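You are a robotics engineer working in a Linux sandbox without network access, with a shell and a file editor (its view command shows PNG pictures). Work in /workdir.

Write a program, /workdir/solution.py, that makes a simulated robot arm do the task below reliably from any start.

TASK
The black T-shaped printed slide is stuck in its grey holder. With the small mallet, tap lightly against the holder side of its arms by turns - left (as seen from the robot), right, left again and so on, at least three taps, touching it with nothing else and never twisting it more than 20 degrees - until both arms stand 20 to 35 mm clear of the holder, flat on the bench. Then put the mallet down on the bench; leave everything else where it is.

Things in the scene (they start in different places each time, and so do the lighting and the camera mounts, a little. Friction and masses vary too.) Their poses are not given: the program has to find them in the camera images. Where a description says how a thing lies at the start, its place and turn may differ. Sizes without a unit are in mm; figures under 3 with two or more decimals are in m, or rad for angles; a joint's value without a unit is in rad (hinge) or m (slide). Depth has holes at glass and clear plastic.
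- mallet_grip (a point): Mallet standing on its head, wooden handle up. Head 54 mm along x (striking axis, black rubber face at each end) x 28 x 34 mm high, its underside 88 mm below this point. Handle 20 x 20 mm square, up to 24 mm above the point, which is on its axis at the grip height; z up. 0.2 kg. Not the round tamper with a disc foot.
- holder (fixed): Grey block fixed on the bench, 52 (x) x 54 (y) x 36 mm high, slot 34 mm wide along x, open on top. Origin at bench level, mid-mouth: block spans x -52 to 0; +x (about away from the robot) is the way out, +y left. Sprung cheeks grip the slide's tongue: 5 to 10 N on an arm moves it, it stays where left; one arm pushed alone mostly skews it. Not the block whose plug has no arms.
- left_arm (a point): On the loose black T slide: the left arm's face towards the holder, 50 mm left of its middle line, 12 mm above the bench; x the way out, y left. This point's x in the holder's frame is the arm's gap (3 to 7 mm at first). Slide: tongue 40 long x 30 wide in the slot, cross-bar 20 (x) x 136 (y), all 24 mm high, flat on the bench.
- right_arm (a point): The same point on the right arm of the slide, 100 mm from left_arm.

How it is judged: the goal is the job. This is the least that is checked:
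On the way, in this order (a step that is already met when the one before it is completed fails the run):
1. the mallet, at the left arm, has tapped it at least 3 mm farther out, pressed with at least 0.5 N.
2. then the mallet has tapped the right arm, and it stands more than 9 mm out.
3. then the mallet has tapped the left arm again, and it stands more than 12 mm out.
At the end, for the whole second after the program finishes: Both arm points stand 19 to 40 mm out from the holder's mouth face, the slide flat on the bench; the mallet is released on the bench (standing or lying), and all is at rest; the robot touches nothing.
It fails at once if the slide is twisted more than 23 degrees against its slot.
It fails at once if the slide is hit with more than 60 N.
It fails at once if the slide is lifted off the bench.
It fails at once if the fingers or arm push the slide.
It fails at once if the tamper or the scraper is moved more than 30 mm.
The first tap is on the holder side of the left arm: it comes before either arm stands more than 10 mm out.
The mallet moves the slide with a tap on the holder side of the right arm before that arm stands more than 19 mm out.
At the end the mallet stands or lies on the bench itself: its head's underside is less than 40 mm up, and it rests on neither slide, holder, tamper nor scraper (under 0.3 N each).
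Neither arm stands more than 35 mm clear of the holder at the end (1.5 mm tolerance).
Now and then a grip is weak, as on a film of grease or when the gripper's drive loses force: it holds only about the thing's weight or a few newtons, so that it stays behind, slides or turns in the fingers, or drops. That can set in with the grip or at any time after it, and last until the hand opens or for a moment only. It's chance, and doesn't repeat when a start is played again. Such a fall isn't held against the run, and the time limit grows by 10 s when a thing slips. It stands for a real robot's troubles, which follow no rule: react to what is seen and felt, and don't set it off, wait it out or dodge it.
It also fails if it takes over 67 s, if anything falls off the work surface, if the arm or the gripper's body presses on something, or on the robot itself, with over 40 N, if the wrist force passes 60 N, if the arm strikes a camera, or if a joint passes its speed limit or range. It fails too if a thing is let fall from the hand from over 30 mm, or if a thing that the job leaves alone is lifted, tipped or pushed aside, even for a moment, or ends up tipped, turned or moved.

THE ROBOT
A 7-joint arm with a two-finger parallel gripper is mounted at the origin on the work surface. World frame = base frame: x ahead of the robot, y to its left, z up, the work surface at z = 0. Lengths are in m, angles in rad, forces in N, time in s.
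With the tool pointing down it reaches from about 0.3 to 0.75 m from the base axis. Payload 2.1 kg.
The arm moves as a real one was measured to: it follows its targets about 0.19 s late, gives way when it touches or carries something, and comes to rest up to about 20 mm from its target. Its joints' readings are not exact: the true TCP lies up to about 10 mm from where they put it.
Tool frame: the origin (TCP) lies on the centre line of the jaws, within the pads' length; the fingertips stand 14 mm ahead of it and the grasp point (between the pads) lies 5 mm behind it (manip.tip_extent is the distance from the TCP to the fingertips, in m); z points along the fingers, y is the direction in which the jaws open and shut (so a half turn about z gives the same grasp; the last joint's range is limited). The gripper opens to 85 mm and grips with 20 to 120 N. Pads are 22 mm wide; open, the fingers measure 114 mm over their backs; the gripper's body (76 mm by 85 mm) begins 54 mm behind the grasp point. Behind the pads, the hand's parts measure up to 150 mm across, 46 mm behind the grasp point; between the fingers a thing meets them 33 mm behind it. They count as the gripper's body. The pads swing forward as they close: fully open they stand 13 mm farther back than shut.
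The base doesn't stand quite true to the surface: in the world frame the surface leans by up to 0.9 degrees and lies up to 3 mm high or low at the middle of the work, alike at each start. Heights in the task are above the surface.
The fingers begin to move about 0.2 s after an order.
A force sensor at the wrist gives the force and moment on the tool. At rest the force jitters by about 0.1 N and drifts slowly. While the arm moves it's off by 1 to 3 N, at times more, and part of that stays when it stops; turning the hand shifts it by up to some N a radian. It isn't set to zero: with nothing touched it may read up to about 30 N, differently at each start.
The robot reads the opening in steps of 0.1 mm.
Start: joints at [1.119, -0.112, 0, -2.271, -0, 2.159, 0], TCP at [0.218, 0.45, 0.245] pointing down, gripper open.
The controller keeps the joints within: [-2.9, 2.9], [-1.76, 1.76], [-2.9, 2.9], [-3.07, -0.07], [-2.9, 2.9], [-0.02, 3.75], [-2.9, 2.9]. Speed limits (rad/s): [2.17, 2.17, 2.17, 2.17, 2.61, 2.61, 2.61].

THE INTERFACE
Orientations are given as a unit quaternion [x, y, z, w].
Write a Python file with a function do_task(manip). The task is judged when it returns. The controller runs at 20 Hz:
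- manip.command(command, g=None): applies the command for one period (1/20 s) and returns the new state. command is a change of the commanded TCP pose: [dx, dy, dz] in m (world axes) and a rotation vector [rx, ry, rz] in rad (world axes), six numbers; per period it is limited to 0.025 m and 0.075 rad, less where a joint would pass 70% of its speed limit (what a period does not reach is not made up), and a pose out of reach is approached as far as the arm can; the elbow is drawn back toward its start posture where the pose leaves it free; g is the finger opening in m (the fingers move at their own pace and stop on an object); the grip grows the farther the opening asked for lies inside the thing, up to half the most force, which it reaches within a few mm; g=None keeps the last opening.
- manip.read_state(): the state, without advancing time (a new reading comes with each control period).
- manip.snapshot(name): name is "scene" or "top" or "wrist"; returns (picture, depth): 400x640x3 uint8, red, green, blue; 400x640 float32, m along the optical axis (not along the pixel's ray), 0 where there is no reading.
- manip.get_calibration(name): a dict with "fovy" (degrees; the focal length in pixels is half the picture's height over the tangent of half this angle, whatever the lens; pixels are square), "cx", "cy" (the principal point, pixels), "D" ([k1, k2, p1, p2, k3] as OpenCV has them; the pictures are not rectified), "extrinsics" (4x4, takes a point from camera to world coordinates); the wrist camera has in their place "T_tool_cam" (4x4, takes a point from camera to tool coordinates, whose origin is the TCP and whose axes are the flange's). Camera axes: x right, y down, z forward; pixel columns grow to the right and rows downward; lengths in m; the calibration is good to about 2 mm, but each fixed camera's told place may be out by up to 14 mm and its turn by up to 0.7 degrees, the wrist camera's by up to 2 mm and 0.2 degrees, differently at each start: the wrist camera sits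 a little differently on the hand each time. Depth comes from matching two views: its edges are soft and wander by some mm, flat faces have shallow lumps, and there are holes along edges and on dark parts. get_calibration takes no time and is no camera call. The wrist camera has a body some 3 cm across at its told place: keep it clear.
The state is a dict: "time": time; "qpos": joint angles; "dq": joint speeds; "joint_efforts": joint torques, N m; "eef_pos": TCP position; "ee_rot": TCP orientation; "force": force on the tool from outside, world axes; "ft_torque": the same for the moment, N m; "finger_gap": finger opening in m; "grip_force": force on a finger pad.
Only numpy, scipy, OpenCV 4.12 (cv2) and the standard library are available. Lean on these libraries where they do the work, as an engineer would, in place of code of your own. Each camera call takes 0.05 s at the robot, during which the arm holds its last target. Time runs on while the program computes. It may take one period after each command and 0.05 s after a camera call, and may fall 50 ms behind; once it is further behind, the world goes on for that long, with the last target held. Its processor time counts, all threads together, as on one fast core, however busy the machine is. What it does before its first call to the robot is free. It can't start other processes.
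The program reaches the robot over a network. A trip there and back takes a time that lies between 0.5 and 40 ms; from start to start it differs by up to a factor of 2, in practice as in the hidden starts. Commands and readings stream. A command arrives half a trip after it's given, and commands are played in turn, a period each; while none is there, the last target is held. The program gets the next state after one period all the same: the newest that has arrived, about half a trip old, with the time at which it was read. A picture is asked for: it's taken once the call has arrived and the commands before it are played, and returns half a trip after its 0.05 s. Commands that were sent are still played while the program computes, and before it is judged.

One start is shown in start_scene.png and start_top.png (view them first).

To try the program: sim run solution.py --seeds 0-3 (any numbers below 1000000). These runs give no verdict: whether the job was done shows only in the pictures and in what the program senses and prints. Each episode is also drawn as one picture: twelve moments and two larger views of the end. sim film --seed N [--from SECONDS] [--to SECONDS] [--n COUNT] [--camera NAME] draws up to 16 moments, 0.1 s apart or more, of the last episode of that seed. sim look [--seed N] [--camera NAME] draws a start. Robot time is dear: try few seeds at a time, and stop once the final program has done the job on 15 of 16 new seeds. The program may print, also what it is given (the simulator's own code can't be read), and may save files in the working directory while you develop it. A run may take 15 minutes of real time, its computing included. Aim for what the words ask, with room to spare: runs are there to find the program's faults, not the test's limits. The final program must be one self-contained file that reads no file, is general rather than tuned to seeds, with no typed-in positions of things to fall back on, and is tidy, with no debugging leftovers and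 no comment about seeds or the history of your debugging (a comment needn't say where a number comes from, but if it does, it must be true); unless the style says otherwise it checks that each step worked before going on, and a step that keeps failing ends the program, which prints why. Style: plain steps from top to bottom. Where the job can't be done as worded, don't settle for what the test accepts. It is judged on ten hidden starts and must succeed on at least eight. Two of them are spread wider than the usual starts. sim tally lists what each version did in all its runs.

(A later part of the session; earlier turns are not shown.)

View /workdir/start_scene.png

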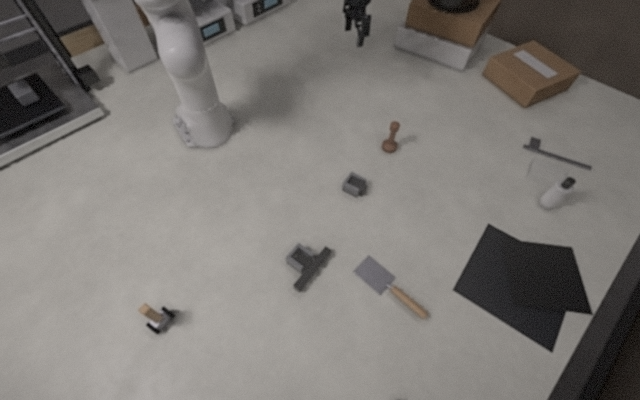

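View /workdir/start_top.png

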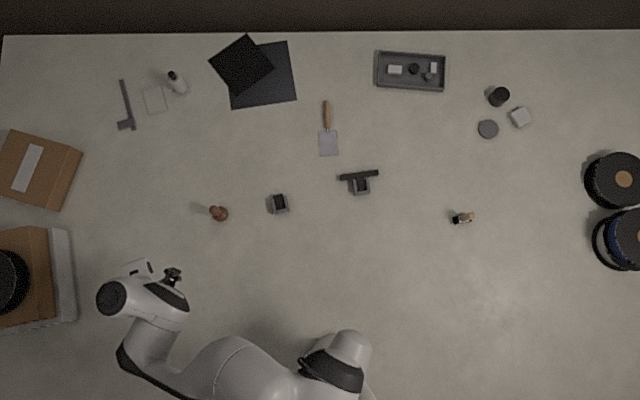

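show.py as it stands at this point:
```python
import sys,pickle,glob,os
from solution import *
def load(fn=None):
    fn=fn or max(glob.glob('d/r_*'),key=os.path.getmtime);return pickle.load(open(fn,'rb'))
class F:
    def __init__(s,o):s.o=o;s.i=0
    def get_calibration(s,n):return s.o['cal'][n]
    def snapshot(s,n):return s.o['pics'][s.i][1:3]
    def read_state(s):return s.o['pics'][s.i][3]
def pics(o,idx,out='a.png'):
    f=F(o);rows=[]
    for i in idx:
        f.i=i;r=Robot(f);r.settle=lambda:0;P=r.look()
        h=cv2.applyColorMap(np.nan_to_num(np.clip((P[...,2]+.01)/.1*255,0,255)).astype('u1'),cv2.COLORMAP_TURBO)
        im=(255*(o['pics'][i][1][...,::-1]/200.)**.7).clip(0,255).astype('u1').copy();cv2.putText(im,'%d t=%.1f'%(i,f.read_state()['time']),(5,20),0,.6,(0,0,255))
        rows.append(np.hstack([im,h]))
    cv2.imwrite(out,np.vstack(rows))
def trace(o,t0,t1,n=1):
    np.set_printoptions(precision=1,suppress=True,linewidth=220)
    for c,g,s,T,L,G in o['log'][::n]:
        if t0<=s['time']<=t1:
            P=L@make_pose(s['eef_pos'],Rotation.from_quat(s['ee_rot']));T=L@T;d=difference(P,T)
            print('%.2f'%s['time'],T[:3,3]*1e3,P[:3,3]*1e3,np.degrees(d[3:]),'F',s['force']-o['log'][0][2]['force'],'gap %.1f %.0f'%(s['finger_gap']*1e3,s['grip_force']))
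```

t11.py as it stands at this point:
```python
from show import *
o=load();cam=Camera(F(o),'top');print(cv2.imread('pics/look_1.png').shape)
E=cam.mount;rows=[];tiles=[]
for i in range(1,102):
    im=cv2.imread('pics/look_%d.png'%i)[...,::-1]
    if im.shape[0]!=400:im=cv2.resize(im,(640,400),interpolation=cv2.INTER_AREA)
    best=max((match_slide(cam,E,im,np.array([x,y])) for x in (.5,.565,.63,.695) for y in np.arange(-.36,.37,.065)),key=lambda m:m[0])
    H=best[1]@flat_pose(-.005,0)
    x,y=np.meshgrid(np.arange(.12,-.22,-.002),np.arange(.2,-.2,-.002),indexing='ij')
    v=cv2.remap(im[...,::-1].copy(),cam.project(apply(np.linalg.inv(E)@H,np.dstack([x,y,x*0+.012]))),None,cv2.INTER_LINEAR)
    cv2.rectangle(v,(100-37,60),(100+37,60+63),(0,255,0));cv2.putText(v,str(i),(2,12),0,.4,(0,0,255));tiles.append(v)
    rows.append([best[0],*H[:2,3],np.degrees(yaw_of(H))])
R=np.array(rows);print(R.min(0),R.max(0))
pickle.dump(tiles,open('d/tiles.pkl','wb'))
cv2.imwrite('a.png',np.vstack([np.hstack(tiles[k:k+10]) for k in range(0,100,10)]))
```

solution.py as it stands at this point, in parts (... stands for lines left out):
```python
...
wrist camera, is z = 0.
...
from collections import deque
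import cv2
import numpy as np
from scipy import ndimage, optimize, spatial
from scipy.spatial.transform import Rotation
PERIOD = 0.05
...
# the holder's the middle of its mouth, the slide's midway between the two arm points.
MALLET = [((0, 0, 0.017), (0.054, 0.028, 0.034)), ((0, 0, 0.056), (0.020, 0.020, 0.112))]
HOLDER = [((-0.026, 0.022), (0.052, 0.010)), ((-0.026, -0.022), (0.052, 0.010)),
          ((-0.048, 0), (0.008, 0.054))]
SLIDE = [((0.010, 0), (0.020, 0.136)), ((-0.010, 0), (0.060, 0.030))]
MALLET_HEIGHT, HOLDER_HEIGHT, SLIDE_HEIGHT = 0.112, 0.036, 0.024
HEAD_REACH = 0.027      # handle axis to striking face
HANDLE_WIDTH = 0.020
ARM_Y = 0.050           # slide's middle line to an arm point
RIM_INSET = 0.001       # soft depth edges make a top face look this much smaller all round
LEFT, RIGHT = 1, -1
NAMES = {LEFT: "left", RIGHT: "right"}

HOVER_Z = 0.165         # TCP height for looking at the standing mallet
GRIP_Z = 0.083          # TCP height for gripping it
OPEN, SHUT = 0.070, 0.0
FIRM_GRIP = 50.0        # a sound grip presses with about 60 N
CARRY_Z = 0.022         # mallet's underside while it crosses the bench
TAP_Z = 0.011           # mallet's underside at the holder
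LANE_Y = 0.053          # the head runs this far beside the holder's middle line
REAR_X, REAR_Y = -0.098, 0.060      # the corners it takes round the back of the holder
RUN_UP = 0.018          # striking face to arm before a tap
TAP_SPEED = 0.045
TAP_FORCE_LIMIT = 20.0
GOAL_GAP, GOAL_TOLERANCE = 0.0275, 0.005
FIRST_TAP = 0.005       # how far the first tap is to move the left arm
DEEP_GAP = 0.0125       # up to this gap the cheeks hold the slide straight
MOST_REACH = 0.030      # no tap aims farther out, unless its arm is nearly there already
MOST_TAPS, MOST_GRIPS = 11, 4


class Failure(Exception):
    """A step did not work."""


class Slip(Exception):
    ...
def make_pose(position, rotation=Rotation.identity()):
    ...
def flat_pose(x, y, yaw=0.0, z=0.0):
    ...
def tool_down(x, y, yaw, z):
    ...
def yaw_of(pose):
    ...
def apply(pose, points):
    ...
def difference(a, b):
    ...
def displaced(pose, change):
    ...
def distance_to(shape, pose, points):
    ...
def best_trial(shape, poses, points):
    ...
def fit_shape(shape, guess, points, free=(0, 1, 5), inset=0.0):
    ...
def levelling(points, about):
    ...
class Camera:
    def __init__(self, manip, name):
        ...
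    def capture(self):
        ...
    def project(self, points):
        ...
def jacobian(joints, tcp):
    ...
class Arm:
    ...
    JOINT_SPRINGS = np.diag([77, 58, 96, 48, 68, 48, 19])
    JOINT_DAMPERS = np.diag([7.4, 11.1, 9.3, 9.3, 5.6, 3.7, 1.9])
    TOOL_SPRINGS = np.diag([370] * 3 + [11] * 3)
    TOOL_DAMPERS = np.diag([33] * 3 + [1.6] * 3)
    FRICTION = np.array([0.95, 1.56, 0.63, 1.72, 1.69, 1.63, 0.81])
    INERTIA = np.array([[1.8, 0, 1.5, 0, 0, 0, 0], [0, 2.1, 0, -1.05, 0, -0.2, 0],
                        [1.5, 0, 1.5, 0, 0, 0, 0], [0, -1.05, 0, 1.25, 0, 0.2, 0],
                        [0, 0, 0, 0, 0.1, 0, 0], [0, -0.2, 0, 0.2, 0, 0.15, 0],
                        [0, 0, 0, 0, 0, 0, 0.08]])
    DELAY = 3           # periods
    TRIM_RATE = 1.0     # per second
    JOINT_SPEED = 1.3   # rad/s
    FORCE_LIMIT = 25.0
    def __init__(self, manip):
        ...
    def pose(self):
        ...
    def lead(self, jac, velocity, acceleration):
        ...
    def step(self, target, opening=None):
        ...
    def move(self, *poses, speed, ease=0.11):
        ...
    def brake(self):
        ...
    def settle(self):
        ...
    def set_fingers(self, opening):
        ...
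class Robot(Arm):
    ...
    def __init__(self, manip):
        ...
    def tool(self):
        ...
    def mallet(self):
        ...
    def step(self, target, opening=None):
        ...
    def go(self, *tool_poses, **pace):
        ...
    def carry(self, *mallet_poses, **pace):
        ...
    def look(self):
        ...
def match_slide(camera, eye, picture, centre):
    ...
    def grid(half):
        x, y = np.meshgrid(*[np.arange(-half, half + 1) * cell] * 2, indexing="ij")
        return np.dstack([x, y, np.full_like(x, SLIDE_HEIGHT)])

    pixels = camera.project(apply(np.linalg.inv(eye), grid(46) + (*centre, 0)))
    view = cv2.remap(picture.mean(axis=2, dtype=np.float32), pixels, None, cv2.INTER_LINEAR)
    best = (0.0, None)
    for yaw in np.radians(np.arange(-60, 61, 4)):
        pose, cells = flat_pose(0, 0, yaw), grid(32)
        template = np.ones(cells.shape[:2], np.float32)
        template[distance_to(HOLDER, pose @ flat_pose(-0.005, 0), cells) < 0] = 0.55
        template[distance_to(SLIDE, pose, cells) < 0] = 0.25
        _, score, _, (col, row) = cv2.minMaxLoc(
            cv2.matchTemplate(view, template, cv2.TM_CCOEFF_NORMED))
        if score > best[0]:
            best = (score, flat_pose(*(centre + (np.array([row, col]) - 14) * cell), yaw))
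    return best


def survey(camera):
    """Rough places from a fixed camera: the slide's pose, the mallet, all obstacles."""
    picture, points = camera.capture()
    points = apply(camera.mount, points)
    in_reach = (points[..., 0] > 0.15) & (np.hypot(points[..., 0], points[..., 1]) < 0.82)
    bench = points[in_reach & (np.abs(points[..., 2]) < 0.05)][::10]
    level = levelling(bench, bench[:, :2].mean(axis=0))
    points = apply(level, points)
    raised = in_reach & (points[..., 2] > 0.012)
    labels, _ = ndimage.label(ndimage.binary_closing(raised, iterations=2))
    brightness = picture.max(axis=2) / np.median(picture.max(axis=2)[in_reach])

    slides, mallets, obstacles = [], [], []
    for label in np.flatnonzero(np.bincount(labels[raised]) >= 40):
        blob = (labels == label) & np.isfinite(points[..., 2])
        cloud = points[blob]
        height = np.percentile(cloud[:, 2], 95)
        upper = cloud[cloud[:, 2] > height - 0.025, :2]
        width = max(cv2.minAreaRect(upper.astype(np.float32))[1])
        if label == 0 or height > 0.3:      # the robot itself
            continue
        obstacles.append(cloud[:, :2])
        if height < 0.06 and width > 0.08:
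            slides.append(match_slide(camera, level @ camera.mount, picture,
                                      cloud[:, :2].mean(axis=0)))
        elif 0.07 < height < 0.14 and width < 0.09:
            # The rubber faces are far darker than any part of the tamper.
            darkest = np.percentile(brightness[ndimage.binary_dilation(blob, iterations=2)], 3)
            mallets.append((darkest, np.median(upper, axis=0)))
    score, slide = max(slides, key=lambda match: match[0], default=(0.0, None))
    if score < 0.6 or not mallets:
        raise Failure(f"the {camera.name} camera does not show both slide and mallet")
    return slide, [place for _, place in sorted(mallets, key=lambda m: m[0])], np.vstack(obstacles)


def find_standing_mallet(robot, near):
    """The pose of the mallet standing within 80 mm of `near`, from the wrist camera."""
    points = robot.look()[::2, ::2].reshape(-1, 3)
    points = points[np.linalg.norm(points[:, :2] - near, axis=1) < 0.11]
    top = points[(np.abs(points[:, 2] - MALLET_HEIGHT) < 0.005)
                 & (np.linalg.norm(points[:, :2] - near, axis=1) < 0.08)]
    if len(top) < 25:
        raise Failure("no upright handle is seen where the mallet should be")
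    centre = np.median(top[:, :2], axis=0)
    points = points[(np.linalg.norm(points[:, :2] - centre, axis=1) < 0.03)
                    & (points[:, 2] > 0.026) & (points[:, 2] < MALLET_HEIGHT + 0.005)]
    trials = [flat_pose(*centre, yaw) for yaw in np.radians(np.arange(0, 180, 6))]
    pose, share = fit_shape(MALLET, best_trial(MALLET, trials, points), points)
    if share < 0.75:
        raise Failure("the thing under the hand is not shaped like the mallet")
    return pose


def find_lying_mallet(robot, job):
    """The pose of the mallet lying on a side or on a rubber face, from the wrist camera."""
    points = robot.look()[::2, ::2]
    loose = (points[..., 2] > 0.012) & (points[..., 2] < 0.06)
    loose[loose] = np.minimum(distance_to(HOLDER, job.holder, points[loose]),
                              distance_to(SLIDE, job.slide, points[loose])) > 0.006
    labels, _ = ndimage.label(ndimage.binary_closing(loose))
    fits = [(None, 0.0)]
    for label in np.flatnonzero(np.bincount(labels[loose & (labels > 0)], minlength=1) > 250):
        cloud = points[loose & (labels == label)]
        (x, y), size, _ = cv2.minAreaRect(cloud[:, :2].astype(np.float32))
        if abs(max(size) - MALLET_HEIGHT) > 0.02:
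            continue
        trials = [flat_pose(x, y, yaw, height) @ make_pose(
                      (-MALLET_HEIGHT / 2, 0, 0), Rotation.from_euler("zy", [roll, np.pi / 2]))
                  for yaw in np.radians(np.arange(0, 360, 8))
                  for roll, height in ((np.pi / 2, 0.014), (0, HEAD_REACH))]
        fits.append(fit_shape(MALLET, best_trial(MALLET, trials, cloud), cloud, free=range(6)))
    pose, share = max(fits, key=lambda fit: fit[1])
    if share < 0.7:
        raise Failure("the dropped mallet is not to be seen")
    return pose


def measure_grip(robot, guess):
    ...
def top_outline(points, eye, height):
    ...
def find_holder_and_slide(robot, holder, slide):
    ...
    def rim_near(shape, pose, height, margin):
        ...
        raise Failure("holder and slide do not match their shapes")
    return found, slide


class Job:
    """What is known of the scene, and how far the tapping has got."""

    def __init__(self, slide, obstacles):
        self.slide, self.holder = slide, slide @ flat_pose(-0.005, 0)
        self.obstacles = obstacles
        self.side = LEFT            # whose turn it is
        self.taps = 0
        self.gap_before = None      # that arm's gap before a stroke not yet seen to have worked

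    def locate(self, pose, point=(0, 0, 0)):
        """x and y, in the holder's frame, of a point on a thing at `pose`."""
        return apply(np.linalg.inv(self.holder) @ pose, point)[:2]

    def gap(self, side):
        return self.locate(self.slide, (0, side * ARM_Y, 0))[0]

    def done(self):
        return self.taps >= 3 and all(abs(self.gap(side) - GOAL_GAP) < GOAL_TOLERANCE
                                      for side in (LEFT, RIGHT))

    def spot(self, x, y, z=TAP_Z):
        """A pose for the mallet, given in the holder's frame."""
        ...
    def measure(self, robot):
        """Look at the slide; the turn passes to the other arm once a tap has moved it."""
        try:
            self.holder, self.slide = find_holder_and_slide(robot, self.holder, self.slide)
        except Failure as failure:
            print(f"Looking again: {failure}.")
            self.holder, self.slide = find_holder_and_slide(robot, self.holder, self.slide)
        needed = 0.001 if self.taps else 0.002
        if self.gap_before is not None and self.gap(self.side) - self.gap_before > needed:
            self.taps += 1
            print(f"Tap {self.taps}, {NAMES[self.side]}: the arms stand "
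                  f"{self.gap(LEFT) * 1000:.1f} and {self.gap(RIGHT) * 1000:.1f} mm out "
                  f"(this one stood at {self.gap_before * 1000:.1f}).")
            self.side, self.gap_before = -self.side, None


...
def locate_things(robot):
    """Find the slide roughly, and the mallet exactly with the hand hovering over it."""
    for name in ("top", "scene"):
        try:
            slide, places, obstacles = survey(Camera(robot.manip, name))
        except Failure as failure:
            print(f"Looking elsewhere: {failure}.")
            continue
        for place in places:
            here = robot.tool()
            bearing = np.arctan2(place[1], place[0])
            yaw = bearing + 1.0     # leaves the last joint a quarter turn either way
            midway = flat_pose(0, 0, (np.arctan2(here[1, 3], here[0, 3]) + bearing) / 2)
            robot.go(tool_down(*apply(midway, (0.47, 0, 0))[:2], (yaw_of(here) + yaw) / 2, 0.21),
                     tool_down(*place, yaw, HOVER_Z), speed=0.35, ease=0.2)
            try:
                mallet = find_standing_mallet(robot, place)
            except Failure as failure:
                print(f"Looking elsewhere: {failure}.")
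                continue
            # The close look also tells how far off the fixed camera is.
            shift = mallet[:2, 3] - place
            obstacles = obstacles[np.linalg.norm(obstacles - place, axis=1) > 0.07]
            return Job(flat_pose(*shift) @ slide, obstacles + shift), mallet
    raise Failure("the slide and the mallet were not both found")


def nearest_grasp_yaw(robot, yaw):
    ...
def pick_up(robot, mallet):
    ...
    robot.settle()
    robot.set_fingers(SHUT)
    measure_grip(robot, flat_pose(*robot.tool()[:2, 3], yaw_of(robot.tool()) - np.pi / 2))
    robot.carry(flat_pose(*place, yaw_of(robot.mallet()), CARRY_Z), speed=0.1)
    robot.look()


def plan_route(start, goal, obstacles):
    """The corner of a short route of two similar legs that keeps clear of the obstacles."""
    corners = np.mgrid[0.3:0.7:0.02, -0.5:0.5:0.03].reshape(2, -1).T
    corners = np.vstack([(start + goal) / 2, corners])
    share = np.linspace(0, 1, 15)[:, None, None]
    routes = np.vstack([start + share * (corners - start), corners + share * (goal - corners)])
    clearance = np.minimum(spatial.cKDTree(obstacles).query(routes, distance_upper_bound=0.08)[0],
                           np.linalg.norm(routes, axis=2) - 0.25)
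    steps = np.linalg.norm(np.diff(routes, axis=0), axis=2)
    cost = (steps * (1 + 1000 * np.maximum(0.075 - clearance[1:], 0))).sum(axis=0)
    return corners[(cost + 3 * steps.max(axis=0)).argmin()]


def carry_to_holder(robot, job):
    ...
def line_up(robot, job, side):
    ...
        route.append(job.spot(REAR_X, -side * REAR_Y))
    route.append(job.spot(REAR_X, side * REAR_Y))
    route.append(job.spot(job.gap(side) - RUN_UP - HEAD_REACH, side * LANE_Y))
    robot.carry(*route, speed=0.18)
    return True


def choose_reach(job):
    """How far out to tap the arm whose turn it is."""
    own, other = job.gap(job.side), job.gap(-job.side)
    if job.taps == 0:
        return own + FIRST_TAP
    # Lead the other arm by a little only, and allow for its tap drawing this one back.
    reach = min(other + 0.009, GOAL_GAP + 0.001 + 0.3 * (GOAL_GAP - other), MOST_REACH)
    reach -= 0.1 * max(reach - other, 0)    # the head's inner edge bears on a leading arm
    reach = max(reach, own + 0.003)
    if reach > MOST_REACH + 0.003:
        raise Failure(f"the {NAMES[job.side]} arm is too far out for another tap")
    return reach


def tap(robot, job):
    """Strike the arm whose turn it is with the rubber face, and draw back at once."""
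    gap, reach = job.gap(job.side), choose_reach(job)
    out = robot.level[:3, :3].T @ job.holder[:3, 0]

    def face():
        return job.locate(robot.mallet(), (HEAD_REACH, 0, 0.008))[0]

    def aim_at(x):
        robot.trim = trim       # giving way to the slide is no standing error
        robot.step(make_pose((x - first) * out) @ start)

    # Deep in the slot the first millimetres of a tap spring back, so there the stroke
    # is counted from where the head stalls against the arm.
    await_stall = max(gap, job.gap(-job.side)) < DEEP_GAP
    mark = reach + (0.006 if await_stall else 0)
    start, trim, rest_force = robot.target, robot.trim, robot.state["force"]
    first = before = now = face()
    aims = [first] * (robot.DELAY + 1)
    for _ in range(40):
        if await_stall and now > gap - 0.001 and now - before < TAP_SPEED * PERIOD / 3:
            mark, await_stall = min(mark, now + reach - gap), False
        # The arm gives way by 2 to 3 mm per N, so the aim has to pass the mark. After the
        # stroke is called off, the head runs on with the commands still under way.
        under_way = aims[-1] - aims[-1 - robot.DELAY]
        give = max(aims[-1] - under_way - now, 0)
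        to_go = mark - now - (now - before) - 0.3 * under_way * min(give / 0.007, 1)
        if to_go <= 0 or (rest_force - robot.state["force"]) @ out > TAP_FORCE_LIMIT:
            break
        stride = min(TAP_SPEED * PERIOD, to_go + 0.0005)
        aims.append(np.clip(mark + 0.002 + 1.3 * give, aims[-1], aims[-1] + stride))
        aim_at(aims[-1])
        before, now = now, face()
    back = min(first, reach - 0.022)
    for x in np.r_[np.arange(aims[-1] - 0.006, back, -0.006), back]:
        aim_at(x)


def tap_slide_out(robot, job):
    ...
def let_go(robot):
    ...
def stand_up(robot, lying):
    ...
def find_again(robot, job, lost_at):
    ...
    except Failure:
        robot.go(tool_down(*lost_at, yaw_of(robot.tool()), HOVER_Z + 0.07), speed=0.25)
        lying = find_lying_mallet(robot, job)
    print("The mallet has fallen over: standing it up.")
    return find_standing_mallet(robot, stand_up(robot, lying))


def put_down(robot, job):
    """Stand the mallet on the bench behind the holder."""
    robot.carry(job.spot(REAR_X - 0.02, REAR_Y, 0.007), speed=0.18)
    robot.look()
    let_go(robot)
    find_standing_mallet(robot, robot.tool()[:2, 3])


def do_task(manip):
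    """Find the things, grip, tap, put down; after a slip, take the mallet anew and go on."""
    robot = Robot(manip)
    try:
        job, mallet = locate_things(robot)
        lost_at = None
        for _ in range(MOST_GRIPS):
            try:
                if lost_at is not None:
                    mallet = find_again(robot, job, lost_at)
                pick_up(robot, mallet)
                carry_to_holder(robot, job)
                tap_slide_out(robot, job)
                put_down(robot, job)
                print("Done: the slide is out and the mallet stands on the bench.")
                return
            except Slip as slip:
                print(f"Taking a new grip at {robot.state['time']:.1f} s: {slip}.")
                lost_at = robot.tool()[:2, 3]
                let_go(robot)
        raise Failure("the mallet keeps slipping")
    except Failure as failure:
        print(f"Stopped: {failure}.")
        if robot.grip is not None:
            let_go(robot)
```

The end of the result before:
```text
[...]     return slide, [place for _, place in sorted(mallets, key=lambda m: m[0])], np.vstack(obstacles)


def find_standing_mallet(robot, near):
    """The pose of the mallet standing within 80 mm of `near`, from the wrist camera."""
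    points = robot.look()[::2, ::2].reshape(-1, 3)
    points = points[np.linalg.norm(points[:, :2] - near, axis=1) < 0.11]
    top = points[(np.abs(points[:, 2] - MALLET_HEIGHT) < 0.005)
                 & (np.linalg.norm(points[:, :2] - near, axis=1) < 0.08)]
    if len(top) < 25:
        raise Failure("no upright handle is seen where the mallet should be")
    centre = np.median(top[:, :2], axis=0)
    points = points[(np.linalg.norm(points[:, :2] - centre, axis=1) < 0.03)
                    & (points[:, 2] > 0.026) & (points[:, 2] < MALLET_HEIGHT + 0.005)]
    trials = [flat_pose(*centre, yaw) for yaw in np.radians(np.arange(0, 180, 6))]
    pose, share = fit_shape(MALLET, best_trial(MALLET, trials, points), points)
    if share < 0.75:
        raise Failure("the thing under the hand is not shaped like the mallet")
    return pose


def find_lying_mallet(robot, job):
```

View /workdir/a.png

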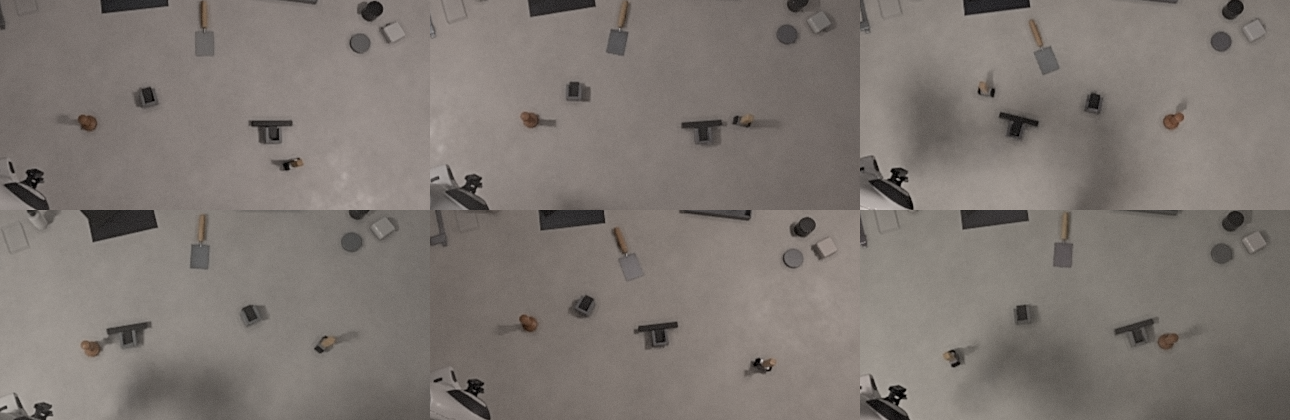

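```bash
cd /workdir; python3 - <<'E'
s=open('solution.py').read()
def between(a,b,new):
    global s
    i=s.index(a);j=s.index(b,i);s=s[:i]+new+s[j:]
def rep(a,b):
    global s
    assert a in s,a
    s=s.replace(a,b)
rep("grid(46)","grid(52)");rep("- 14) * cell","- 20) * cell")
between("def survey(","def find_standing_mallet",'''def blobs(mask, least):
    """The connected parts of a mask that have at least so many pixels."""
    labels, _ = ndimage.label(ndimage.binary_closing(mask, iterations=2))
    counts = np.bincount(labels[mask & (labels > 0)], minlength=1)
    return [mask & (labels == label) for label in np.flatnonzero(counts >= least)]


def length_of(points):
    return max(cv2.minAreaRect(points[:, :2].astype(np.float32))[1])


def survey(camera):
    """Rough places from a fixed camera.

    Returns the slide's pose, the upright things (likeliest mallet first), and points
    on all low things.
    """
    picture, points = camera.capture()
    points = apply(camera.mount, points)
    in_reach = (points[..., 0] > 0.15) & (np.hypot(points[..., 0], points[..., 1]) < 0.82)
    bench = points[in_reach & (np.abs(points[..., 2]) < 0.05)][::10]
    level = levelling(bench, bench[:, :2].mean(axis=0))
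    points = apply(level, points)
    z = points[..., 2]
    raised = in_reach & (z > 0.012) & ~ndimage.binary_dilation(z > 0.2, iterations=6)

    uprights = []
    for blob in blobs(raised & (z > 0.07), 15):
        height = np.percentile(z[blob], 90)
        if height < 0.14 and length_of(points[blob]) < 0.09:
            place = np.median(points[blob & (z > height - 0.02), :2], axis=0)
            around = np.linalg.norm(points[..., :2] - place, axis=2) < 0.04
            raised &= ~around
            # The rubber faces are far darker than any part of the tamper.
            around = ndimage.binary_closing(around, iterations=3)
            uprights.append((np.percentile(picture[around].max(axis=1), 2), place))

    low = [points[blob] for blob in blobs(raised, 40)]
    matches = [match_slide(camera, level @ camera.mount, picture, cloud[:, :2].mean(axis=0))
               for cloud in low if length_of(cloud) > 0.09 and np.median(cloud[:, 2]) < 0.05]
    score, slide = max(matches, key=lambda match: match[0], default=(0.0, None))
    if score < 0.6 or not uprights:
        raise Failure(f"the {camera.name} camera does not show both slide and mallet")
    uprights.sort(key=lambda upright: upright[0])
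    return slide, np.array([place for _, place in uprights]), np.vstack(low)[:, :2]


''')
rep('''    centre = np.median(top[:, :2], axis=0)
''','''    nearest = top[np.linalg.norm(top[:, :2] - near, axis=1).argmin()]
    centre = np.median(top[np.linalg.norm(top - nearest, axis=1) < 0.028, :2], axis=0)
''')
between("    labels, _ = ndimage.label(ndimage.binary_closing(loose))","        (x, y), size",'''    fits = [(None, 0.0)]
    for blob in blobs(loose, 250):
        cloud = points[blob]
''')
between("    def __init__(self, slide, obstacles)","    def locate(",'''    def __init__(self, slide, low, tall):
        self.slide, self.holder = slide, slide @ flat_pose(-0.005, 0)
        self.side = LEFT            # whose turn it is
        self.taps = 0
        self.gap_before = None      # that arm's gap before a stroke not yet seen to have worked

        # Points on things to keep clear of; `tall` ones cannot be passed over.
        turns = np.linspace(0, 2 * np.pi, 24)
        foot = TAMPER_RADIUS * np.c_[np.cos(turns), np.sin(turns)]
        self.tall = (tall[:, None] + foot).reshape(-1, 2)
        self.obstacles = np.vstack([low, self.tall])

        # A mallet that slips just above the bench stays upright, so it changes sides round
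        # the back of the holder if there is room. If not, it hops over.
        x, y = self.locate(self.obstacles).T
        own = (x > -0.072) & (np.abs(y) < 0.047)
        blocked = np.any(~own & (x > -0.19) & (x < -0.025) & (np.abs(y) < 0.105))
        self.hop = blocked or np.hypot(*self.spot(LOOKOUT_X, 0)[:2, 3]) < LEAST_RADIUS

''')
between("    def locate(","    def done(",'''    def locate(self, places):
        """x and y of places on the bench, in the holder's frame."""
        return (places[..., :2] - self.holder[:2, 3]) @ self.holder[:2, :2]

    def gap(self, side):
        return self.locate(apply(self.slide, (0, side * ARM_Y, 0)))[0]

''')
rep("job.locate(robot.mallet(), (HEAD_REACH, 0, 0.008))[0]","job.locate(apply(robot.mallet(), (HEAD_REACH, 0, 0.008)))[0]")
rep('''        try:
            self.holder, self.slide = find''','''        origin = self.holder[:2, 3]
        try:
            self.holder, self.slide = find''')
rep('''        needed = 0.001''','''        self.obstacles += self.holder[:2, 3] - origin
        self.tall += self.holder[:2, 3] - origin
        needed = 0.001''')
rep("slide, places, obstacles = survey","slide, places, low = survey")
rep("        for place in places:\n","        for index, place in enumerate(places):\n")
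between("            obstacles = obstacles[np","    raise Failure(\"the slide and the mallet",'''            tall = np.delete(places, index, axis=0)
            return Job(flat_pose(*shift) @ slide, low + shift, tall + shift), mallet
''')
between("def plan_route","def choose_reach",'''def clearance(places, obstacles):
    """How far places are from the obstacles and the robot's foot, up to AMPLE_ROOM."""
    room = np.minimum(np.linalg.norm(places, axis=-1) - LEAST_RADIUS, 0) + AMPLE_ROOM
    if len(obstacles):
        tree = spatial.cKDTree(obstacles)
        room = np.minimum(room, tree.query(places, distance_upper_bound=AMPLE_ROOM)[0])
    return room


def plan_route(start, goal, obstacles):
    """A short route of two similar legs round the obstacles: its corner and least clearance."""
    corners = np.mgrid[0.3:0.7:0.02, -0.5:0.5:0.03].reshape(2, -1).T
    corners = np.vstack([(start + goal) / 2, corners])
    share = np.linspace(0, 1, 15)[:, None, None]
    routes = np.vstack([start + share * (corners - start), corners + share * (goal - corners)])
    room = clearance(routes, obstacles)
    steps = np.linalg.norm(np.diff(routes, axis=0), axis=2)
    cost = (steps * (1 + 1000 * (AMPLE_ROOM - room[1:]))).sum(axis=0) + 3 * steps.max(axis=0)
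    return corners[cost.argmin()], room[:, cost.argmin()].min()


def carry_to_holder(robot, job):
    """Take the mallet to the holder, low if the way is free, and look at the slide."""
    joints = robot.state["qpos"]
    unwound_yaw = joints[0] + joints[2] - joints[6] - np.pi / 2
    start = robot.mallet()[:2, 3]
    goal = (job.spot(0, REAR_Y) if job.hop else job.spot(LOOKOUT_X, 0.02))[:2, 3]
    height = CARRY_Z
    corner, room = plan_route(start, goal, job.obstacles)
    if room < 0.05:
        height = HOP_Z
        corner, _ = plan_route(start, goal, job.tall)
        robot.carry(flat_pose(*start, unwound_yaw, height), speed=0.15)
    yaw = yaw_of(job.holder)
    robot.carry(flat_pose(*corner, (unwound_yaw + yaw) / 2, height), speed=0.22, ease=0.13)
    robot.look()
    robot.carry(flat_pose(*goal, yaw, height), speed=0.22, ease=0.13)
    job.measure(robot)


def line_up(robot, job, side):
    """Bring the head to just short of an arm; returns whether it had to move."""
    x, y = job.locate(robot.mallet()[:3, 3])
    in_lane = x > REAR_X + 0.01 and robot.mallet()[2, 3] < HOLDER_HEIGHT
    if in_lane and y * side > 0:
        return False
    start_x = job.gap(side) - HEAD_REACH - (SHORT_RUN_UP if job.hop else RUN_UP)
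    start = job.spot(start_x, side * LANE_Y)
    if np.any(distance_to(MALLET, start, np.insert(job.tall, 2, 0.02, axis=1)) < 0):
        raise Failure(f"the tamper leaves the mallet no room at the {NAMES[side]} arm")
    if job.hop:
        robot.carry(job.spot(x, y, HOP_Z), job.spot(start_x, side * LANE_Y, HOP_Z), start,
                    speed=0.13)
    else:
        way_out = [job.spot(REAR_X, -side * REAR_Y)] if in_lane else []
        robot.carry(*way_out, job.spot(REAR_X, side * REAR_Y), start, speed=0.18)
    return True


''')
between("def choose_reach","def tap(robot",'''def choose_reach(job):
    """How far out to tap the arm whose turn it is."""
    own, other = job.gap(job.side), job.gap(-job.side)
    if job.deep():
        return own + DEEP_TAP
    # Lead the other arm by a little only, and allow for its tap drawing this one back.
    reach = min(other + 0.009, GOAL_GAP + 0.001 + 0.3 * (GOAL_GAP - other), MOST_REACH)
    reach -= 0.25 * max(reach - other, 0)   # a leading arm runs on farther than the face
    reach = np.clip(reach, own + 0.003, own + LONGEST_TAP)
    if reach > MOST_REACH + 0.003:
        raise Failure(f"the {NAMES[job.side]} arm is too far out for another tap")
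    return reach


''')
rep("await_stall = max(gap, job.gap(-job.side)) < DEEP_GAP","await_stall = job.deep()")
rep("    def done(self):",'''    def deep(self):
        return max(self.gap(LEFT), self.gap(RIGHT)) < DEEP_GAP

    def done(self):''')
rep("back = min(first, reach - 0.022)","back = max(first, reach - 0.022) if job.hop else min(first, reach - 0.022)")
between("def put_down","def do_task",'''def put_down(robot, job):
    """Stand the mallet on a free patch of bench behind or beside the holder."""
    choices = [(-0.118, REAR_Y), (-0.125, 0), (-0.118, -REAR_Y),
               (-0.09, 0.1), (-0.09, -0.1), (-0.05, 0.13), (-0.05, -0.13)]
    places = np.array([job.spot(*choice)[:2, 3] for choice in choices])
    room = clearance(places, job.obstacles)
    if job.hop:
        x, y = choices[room.argmax()]
        robot.carry(job.spot(*job.locate(robot.mallet()[:3, 3]), HOP_Z), job.spot(-0.02, 0, HOP_Z),
                    job.spot(x, y, HOP_Z), job.spot(x, y, 0.007), speed=0.13)
    else:
        robot.carry(job.spot(*choices[0], 0.007), speed=0.18)
    robot.look()
    let_go(robot)
    find_standing_mallet(robot, robot.tool()[:2, 3])


''')
rep('''    choices = [(-0.118, REAR_Y), (-0.125, 0), (-0.118, -REAR_Y),
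               (-0.09, 0.1), (-0.09, -0.1), (-0.05, 0.13), (-0.05, -0.13)]
    places = np.array([job.spot(*choice)[:2, 3] for choice in choices])
    room = clearance(places, job.obstacles)
    if job.hop:
        x, y = choices[room.argmax()]
''','''    if job.hop:
        choices = [(-0.14, 0), (-0.125, 0.07), (-0.125, -0.07),
                   (-0.09, 0.11), (-0.09, -0.11), (-0.06, 0.13), (-0.06, -0.13)]
        places = np.array([job.spot(*choice)[:2, 3] for choice in choices])
        x, y = choices[clearance(places, job.obstacles).argmax()]
''')
rep("job.spot(*choices[0], 0.007)","job.spot(REAR_X - 0.02, REAR_Y, 0.007)")
between("CARRY_Z =","MOST_TAPS,",'''CARRY_Z = 0.022         # mallet's underside while it crosses free bench,
HOP_Z = 0.054           # while it passes over low things,
TAP_Z = 0.011           # and while it taps
LANE_Y = 0.053          # the head runs this far beside the holder's middle line
REAR_X, REAR_Y = -0.098, 0.060      # the corners it takes round the back of the holder
LOOKOUT_X = -0.135      # where it waits behind the holder for the first close look
AMPLE_ROOM = 0.075      # handle axis to an obstacle
LEAST_RADIUS = 0.31     # nearest the hand should come to the base axis
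RUN_UP, SHORT_RUN_UP = 0.018, 0.013     # striking face to arm before a tap
TAP_SPEED = 0.045
TAP_FORCE_LIMIT = 20.0
GOAL_GAP, GOAL_TOLERANCE = 0.0275, 0.005
DEEP_GAP = 0.0125       # up to this gap the cheeks hold the slide straight,
DEEP_TAP = 0.004        # and a tap goes this far past the point where it stalls
LONGEST_TAP = 0.014
MOST_REACH = 0.029      # no tap aims farther out, unless its arm is nearly there already
''')
rep("HANDLE_WIDTH = 0.020\n","HANDLE_WIDTH = 0.020\nTAMPER_RADIUS = 0.027\n")
open('solution.py','w').write(s)
E
cat > t12.py <<'E'
from show import *
import time
for fn in sorted(glob.glob('d/r_*'))+sorted(glob.glob('d/p_*')):
  o=load(fn)
  for n in ('top','scene') if 'top' in o else ('top',):
    if 'top' in o:o['cal']={n:o[n][2]};o['pics']=[(n,)+o[n][:2]]
    t=time.time();s,p,low=survey(Camera(F(o),n));j=Job(s,low,p[1:]);c,room=plan_route(p[0],j.spot(-.135,.02)[:2,3],j.obstacles)
    print(fn[2:],n,s[:2,3].round(3),p.round(3).tolist(),len(low),j.hop,round(room,3),round(time.time()-t,2))
E
python3 t12.py; python3 -c "
import pickle,cv2,numpy as np
t=pickle.load(open('d/tiles.pkl','rb'));cv2.imwrite('a.png',cv2.resize(np.hstack([t[0],t[38]]),None,fx=4,fy=4,interpolation=cv2.INTER_CUBIC))"
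```

View /workdir/a.png

```text
r_221106773.pkl top [0.591 0.095] [[0.407, -0.442], [0.467, 0.354]] 793 False 0.075 1.03
r_221886029.pkl top [0.591 0.095] [[0.41, -0.444], [0.469, 0.352]] 764 False 0.075 0.87
r_222237908.pkl top [0.641 0.179] [[0.419, 0.459], [0.492, -0.362]] 741 False 0.075 0.64
r_222252113.pkl top [ 0.618 -0.117] [[0.56, 0.382], [0.505, -0.357]] 743 False 0.075 0.65
r_222253488.pkl top [ 0.567 -0.066] [[0.525, -0.405], [0.488, 0.378]] 837 False 0.075 0.68
r_222353219.pkl top [ 0.627 -0.22 ] [[0.474, -0.374], [0.524, 0.372]] 868 False 0.075 0.67
r_222354124.pkl top [0.553 0.152] [[0.394, 0.363], [0.488, -0.327]] 904 False 0.075 0.72
r_222356527.pkl top [0.585 0.093] [[0.434, 0.367], [0.471, -0.369]] 740 False 0.075 0.72
r_222364073.pkl top [ 0.596 -0.208] [[0.484, -0.421], [0.448, 0.359]] 788 False 0.075 0.68
r_222424064.pkl top [0.542 0.061] [[0.427, 0.441], [0.461, -0.349]] 923 False 0.075 0.67
r_222424075.pkl top [ 0.591 -0.062] [[0.404, 0.336], [0.467, -0.372]] 978 False 0.075 0.68
r_222433936.pkl top [0.609 0.136] [[0.443, 0.329], [0.422, -0.386]] 819 False 0.075 0.71
r_222450271.pkl top [0.452 0.138] [[0.377, -0.453], [0.515, 0.376]] 772 False 0.075 0.75
r_222677420.pkl top [ 0.616 -0.228] [[0.371, -0.287], [0.522, 0.33]] 904 False 0.075 0.71
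r_222760633.pkl top [ 0.587 -0.134] [[0.493, -0.29], [0.493, 0.428]] 870 False 0.075 0.63
r_222876189.pkl top [ 0.63  -0.032] [[0.588, -0.296], [0.495, 0.373]] 808 False 0.075 0.7
r_222973897.pkl top [0.513 0.143] [[0.385, 0.416], [0.479, -0.402]] 881 False 0.075 0.58
r_223211937.pkl top [ 0.587 -0.134] [[0.493, -0.29], [0.493, 0.428]] 870 False 0.075 0.68
r_223334978.pkl top [ 0.632 -0.272] [[0.365, -0.309], [0.461, 0.381]] 914 False 0.075 0.68
r_223399665.pkl top [0.512 0.188] [[0.454, -0.226], [0.463, 0.347]] 933 False 0.062 0.68
r_223865945.pkl top [0.586 0.227] [[0.445, 0.433], [0.465, -0.325]] 828 False 0.075 0.67
r_223876526.pkl top [0.634 0.235] [[0.568, -0.301], [0.424, 0.414]] 784 False 0.074 0.66
p_1799220736900.pkl top [0.64  0.178] [[0.419, 0.461], [0.492, -0.361]] 747 False 0.075 0.67
p_1799220736900.pkl scene [0.627 0.182] [[0.407, 0.466], [0.482, -0.352]] 1281 True 0.062 0.7
p_1799220737102.pkl top [ 0.568 -0.067] [[0.521, -0.405], [0.488, 0.38]] 848 False 0.075 0.68
p_1799220737102.pkl scene [ 0.572 -0.057] [[0.534, -0.389], [0.491, 0.385]] 1253 False 0.073 0.71
p_1799220737128.pkl top [ 0.618 -0.117] [[0.561, 0.385], [0.506, -0.355]] 701 False 0.075 0.62
p_1799220737128.pkl scene [ 0.641 -0.141] [[0.578, 0.355], [0.53, -0.38]] 1509 False 0.074 0.62
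p_1799220737232.pkl top [0.593 0.096] [[0.407, -0.442], [0.467, 0.354]] 798 False 0.075 0.65
p_1799220737232.pkl scene [0.59  0.081] [[0.405, -0.448], [0.461, 0.342]] 1387 True 0.057 0.66
p_1799220742769.pkl top [ 0.597 -0.207] [[0.483, -0.423], [0.448, 0.358]] 821 False 0.075 0.69
p_1799220742769.pkl scene [ 0.611 -0.216] [[0.498, -0.431], [0.446, 0.347]] 1599 True 0.062 0.65
p_1799220743224.pkl top [0.586 0.093] [[0.435, 0.368], [0.47, -0.369]] 748 False 0.075 0.64
p_1799220743224.pkl scene [0.587 0.082] [[0.426, 0.357], [0.476, -0.377]] 1455 True 0.064 0.61
```

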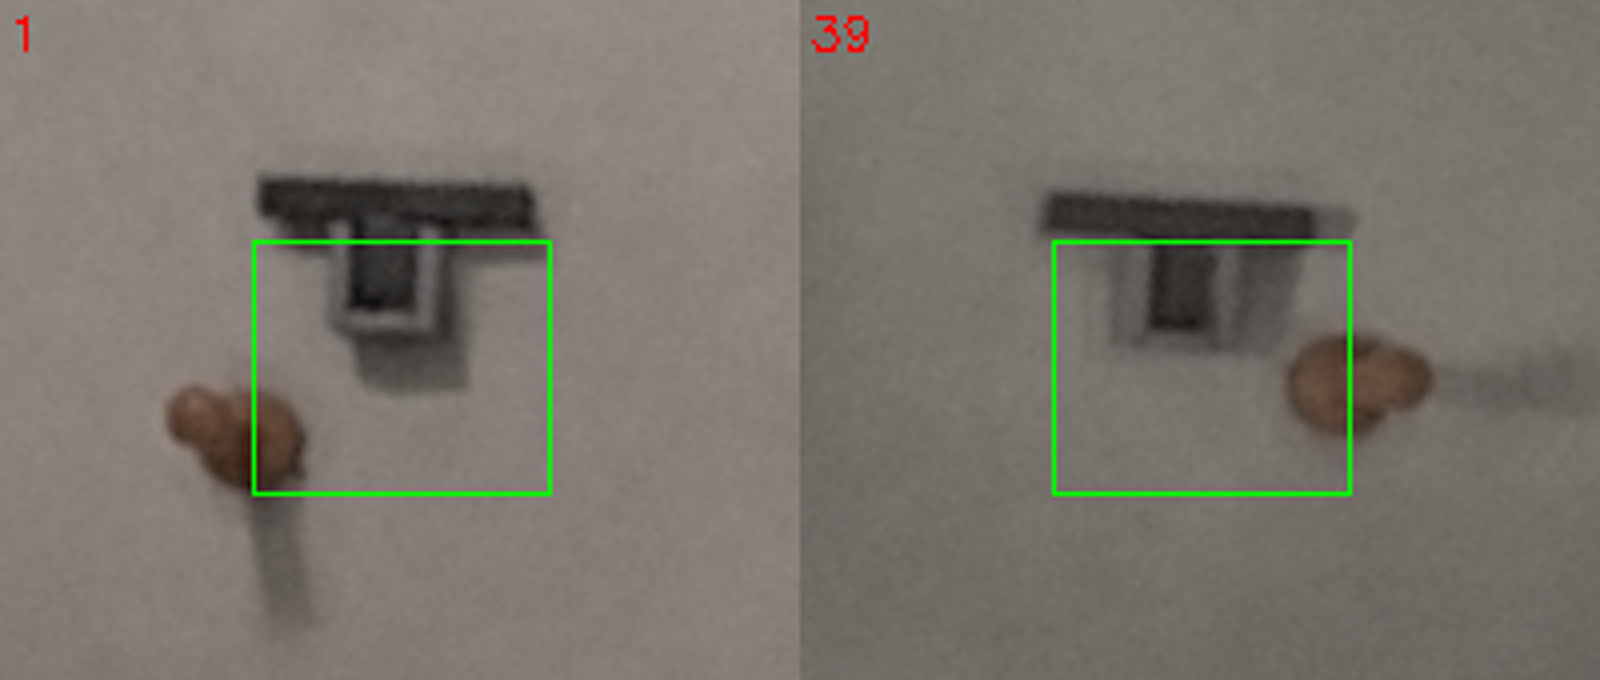

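```bash
cd /workdir; sed -i 's/robot.carry(flat_pose(\*start, unwound_yaw, height), speed=0.15)/robot.carry(flat_pose(*start, yaw_of(robot.mallet()), height), speed=0.15)/' solution.py
for s in 333 334 335 336 337 338 339 362 363 364 365 366; do p=$(sim look --seed $s --camera top | cut -d' ' -f2); python3 -c "
import cv2,numpy as np
a=cv2.blur(cv2.imread('$p'),(3,3)).astype(float);print($s,[i for i in (37,39,66) if abs(cv2.blur(cv2.imread('pics/look_%d.png'%i),(3,3))-a).mean()<2.5])"; done
```

```text
333 []
334 []
335 [37]
336 []
337 [39]
338 []
339 []
362 []
363 []
364 [66]
365 []
366 []
```

```bash
cd /workdir; sim run solution.py --seeds 204,335,337,364
```

```text
seed 204: ran (40.39 s, 0.23 s of it while the program computed)
  peaks (forces smoothed over 0.04 s; joint_speed as a share of its limit): {'wrist_N': 4.76, 'joint_speed': 0.4}
  printed:
    Tap 1, left: the arms stand 10.7 and 11.8 mm out (this one stood at 5.1).
    Tap 2, right: the arms stand 13.9 and 14.8 mm out (this one stood at 11.8).
    Tap 3, left: the arms stand 22.4 and 14.1 mm out (this one stood at 13.9).
    Tap 4, right: the arms stand 18.1 and 27.8 mm out (this one stood at 14.1).
    Tap 5, left: the arms stand 27.5 and 23.0 mm out (this one stood at 18.1).
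    Done: the slide is out and the mallet stands on the bench.
seed 335: ran (42.67 s, 0.23 s of it while the program computed)
  peaks (forces smoothed over 0.04 s; joint_speed as a share of its limit): {'wrist_N': 8.64, 'joint_speed': 0.42}
  printed:
    Tap 1, left: the arms stand 8.1 and 8.2 mm out (this one stood at 3.8).
    Tap 2, right: the arms stand 15.6 and 15.5 mm out (this one stood at 8.2).
    Tap 3, left: the arms stand 19.5 and 15.0 mm out (this one stood at 15.6).
    Tap 4, right: the arms stand 16.8 and 22.5 mm out (this one stood at 15.0).
    Tap 5, left: the arms stand 25.5 and 17.4 mm out (this one stood at 16.8).
    Tap 6, right: the arms stand 19.9 and 27.5 mm out (this one stood at 17.4).
    Tap 7, left: the arms stand 27.6 and 22.7 mm out (this one stood at 19.9).
    Done: the slide is out and the mallet stands on the bench.
seed 337: ran (19.47 s, 0.17 s of it while the program computed)
  peaks (forces smoothed over 0.04 s; joint_speed as a share of its limit): {'wrist_N': 3.59, 'joint_speed': 0.51}
  printed:
    Tap 1, left: the arms stand 9.3 and 8.9 mm out (this one stood at 2.7).
    Stopped: the tamper leaves the mallet no room at the right arm.
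seed 364: ran (42.36 s, 0.23 s of it while the program computed)
  peaks (forces smoothed over 0.04 s; joint_speed as a share of its limit): {'wrist_N': 6.9, 'joint_speed': 0.48}
  printed:
    Tap 1, left: the arms stand 8.8 and 8.9 mm out (this one stood at 4.2).
    Tap 2, right: the arms stand 14.0 and 13.9 mm out (this one stood at 8.9).
    Tap 3, left: the arms stand 18.0 and 17.4 mm out (this one stood at 14.0).
    Tap 4, right: the arms stand 14.5 and 23.4 mm out (this one stood at 17.4).
    Tap 5, left: the arms stand 27.3 and 18.0 mm out (this one stood at 14.5).
    Tap 6, right: the arms stand 22.4 and 27.4 mm out (this one stood at 18.0).
    Tap 7, left: the arms stand 26.6 and 24.7 mm out (this one stood at 22.4).
    Done: the slide is out and the mallet stands on the bench.
seed 204 drawn, picture: /workdir/pics/film_52_204.png
seed 335 drawn, picture: /workdir/pics/film_52_335.png
seed 337 drawn, picture: /workdir/pics/film_52_337.png
seed 364 drawn, picture: /workdir/pics/film_52_364.png
4 run
```

View /workdir/pics/film_52_204.png

View /workdir/pics/film_52_337.png

```bash
cd /workdir; sim film --seed 204 --from 11 --to 24 --n 16 --camera wrist | tee f.txt; cp $(grep -o '/workdir[^ ]*png' f.txt) b.png
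```

View /workdir/b.png

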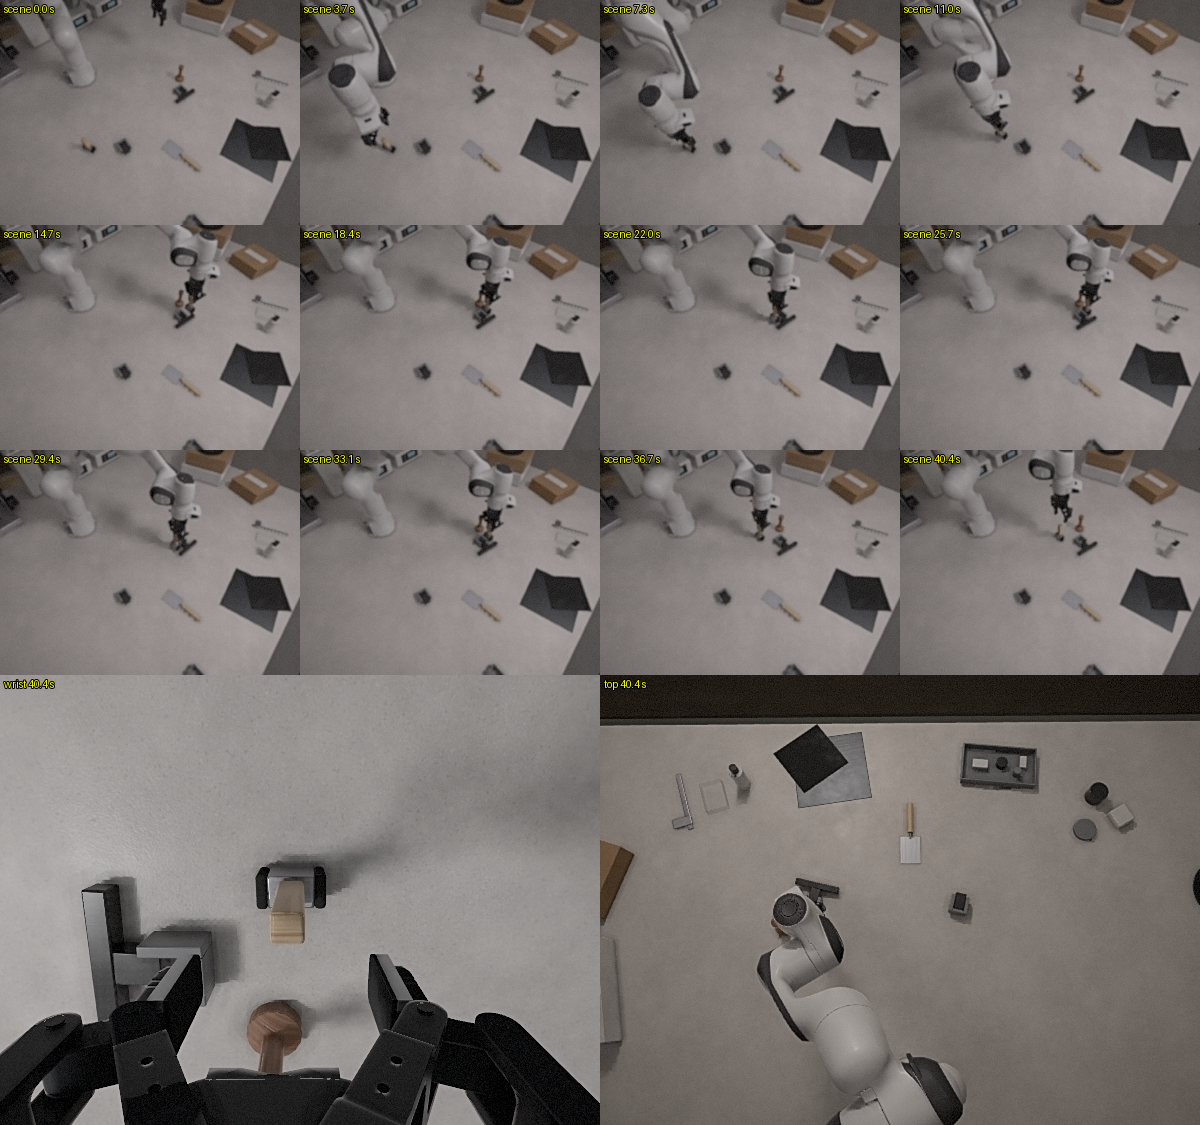

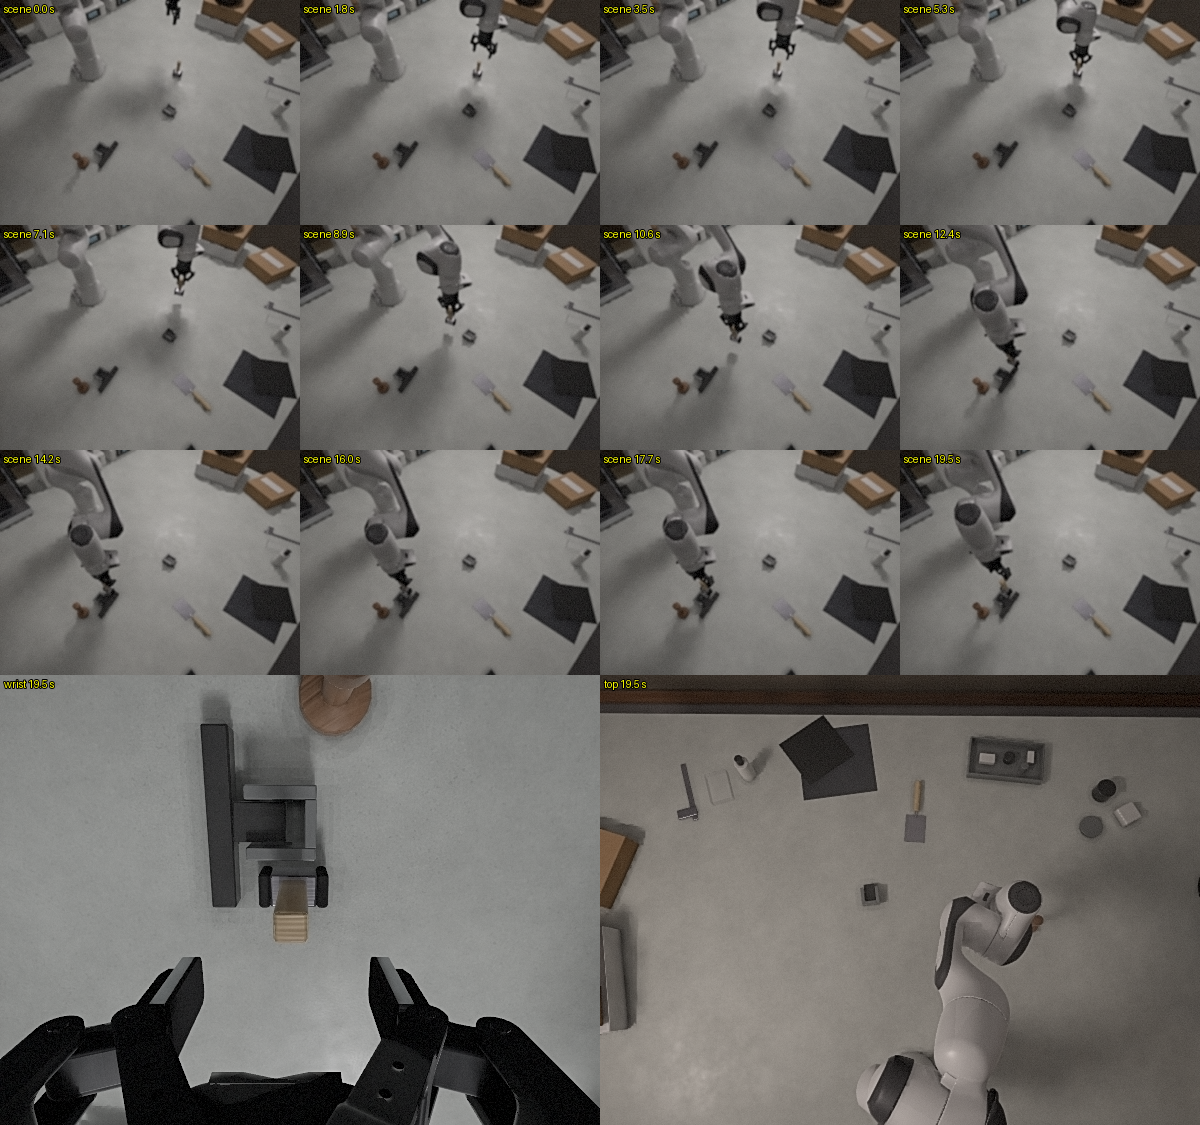

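```text
picture: /workdir/pics/part_0_204.png
```

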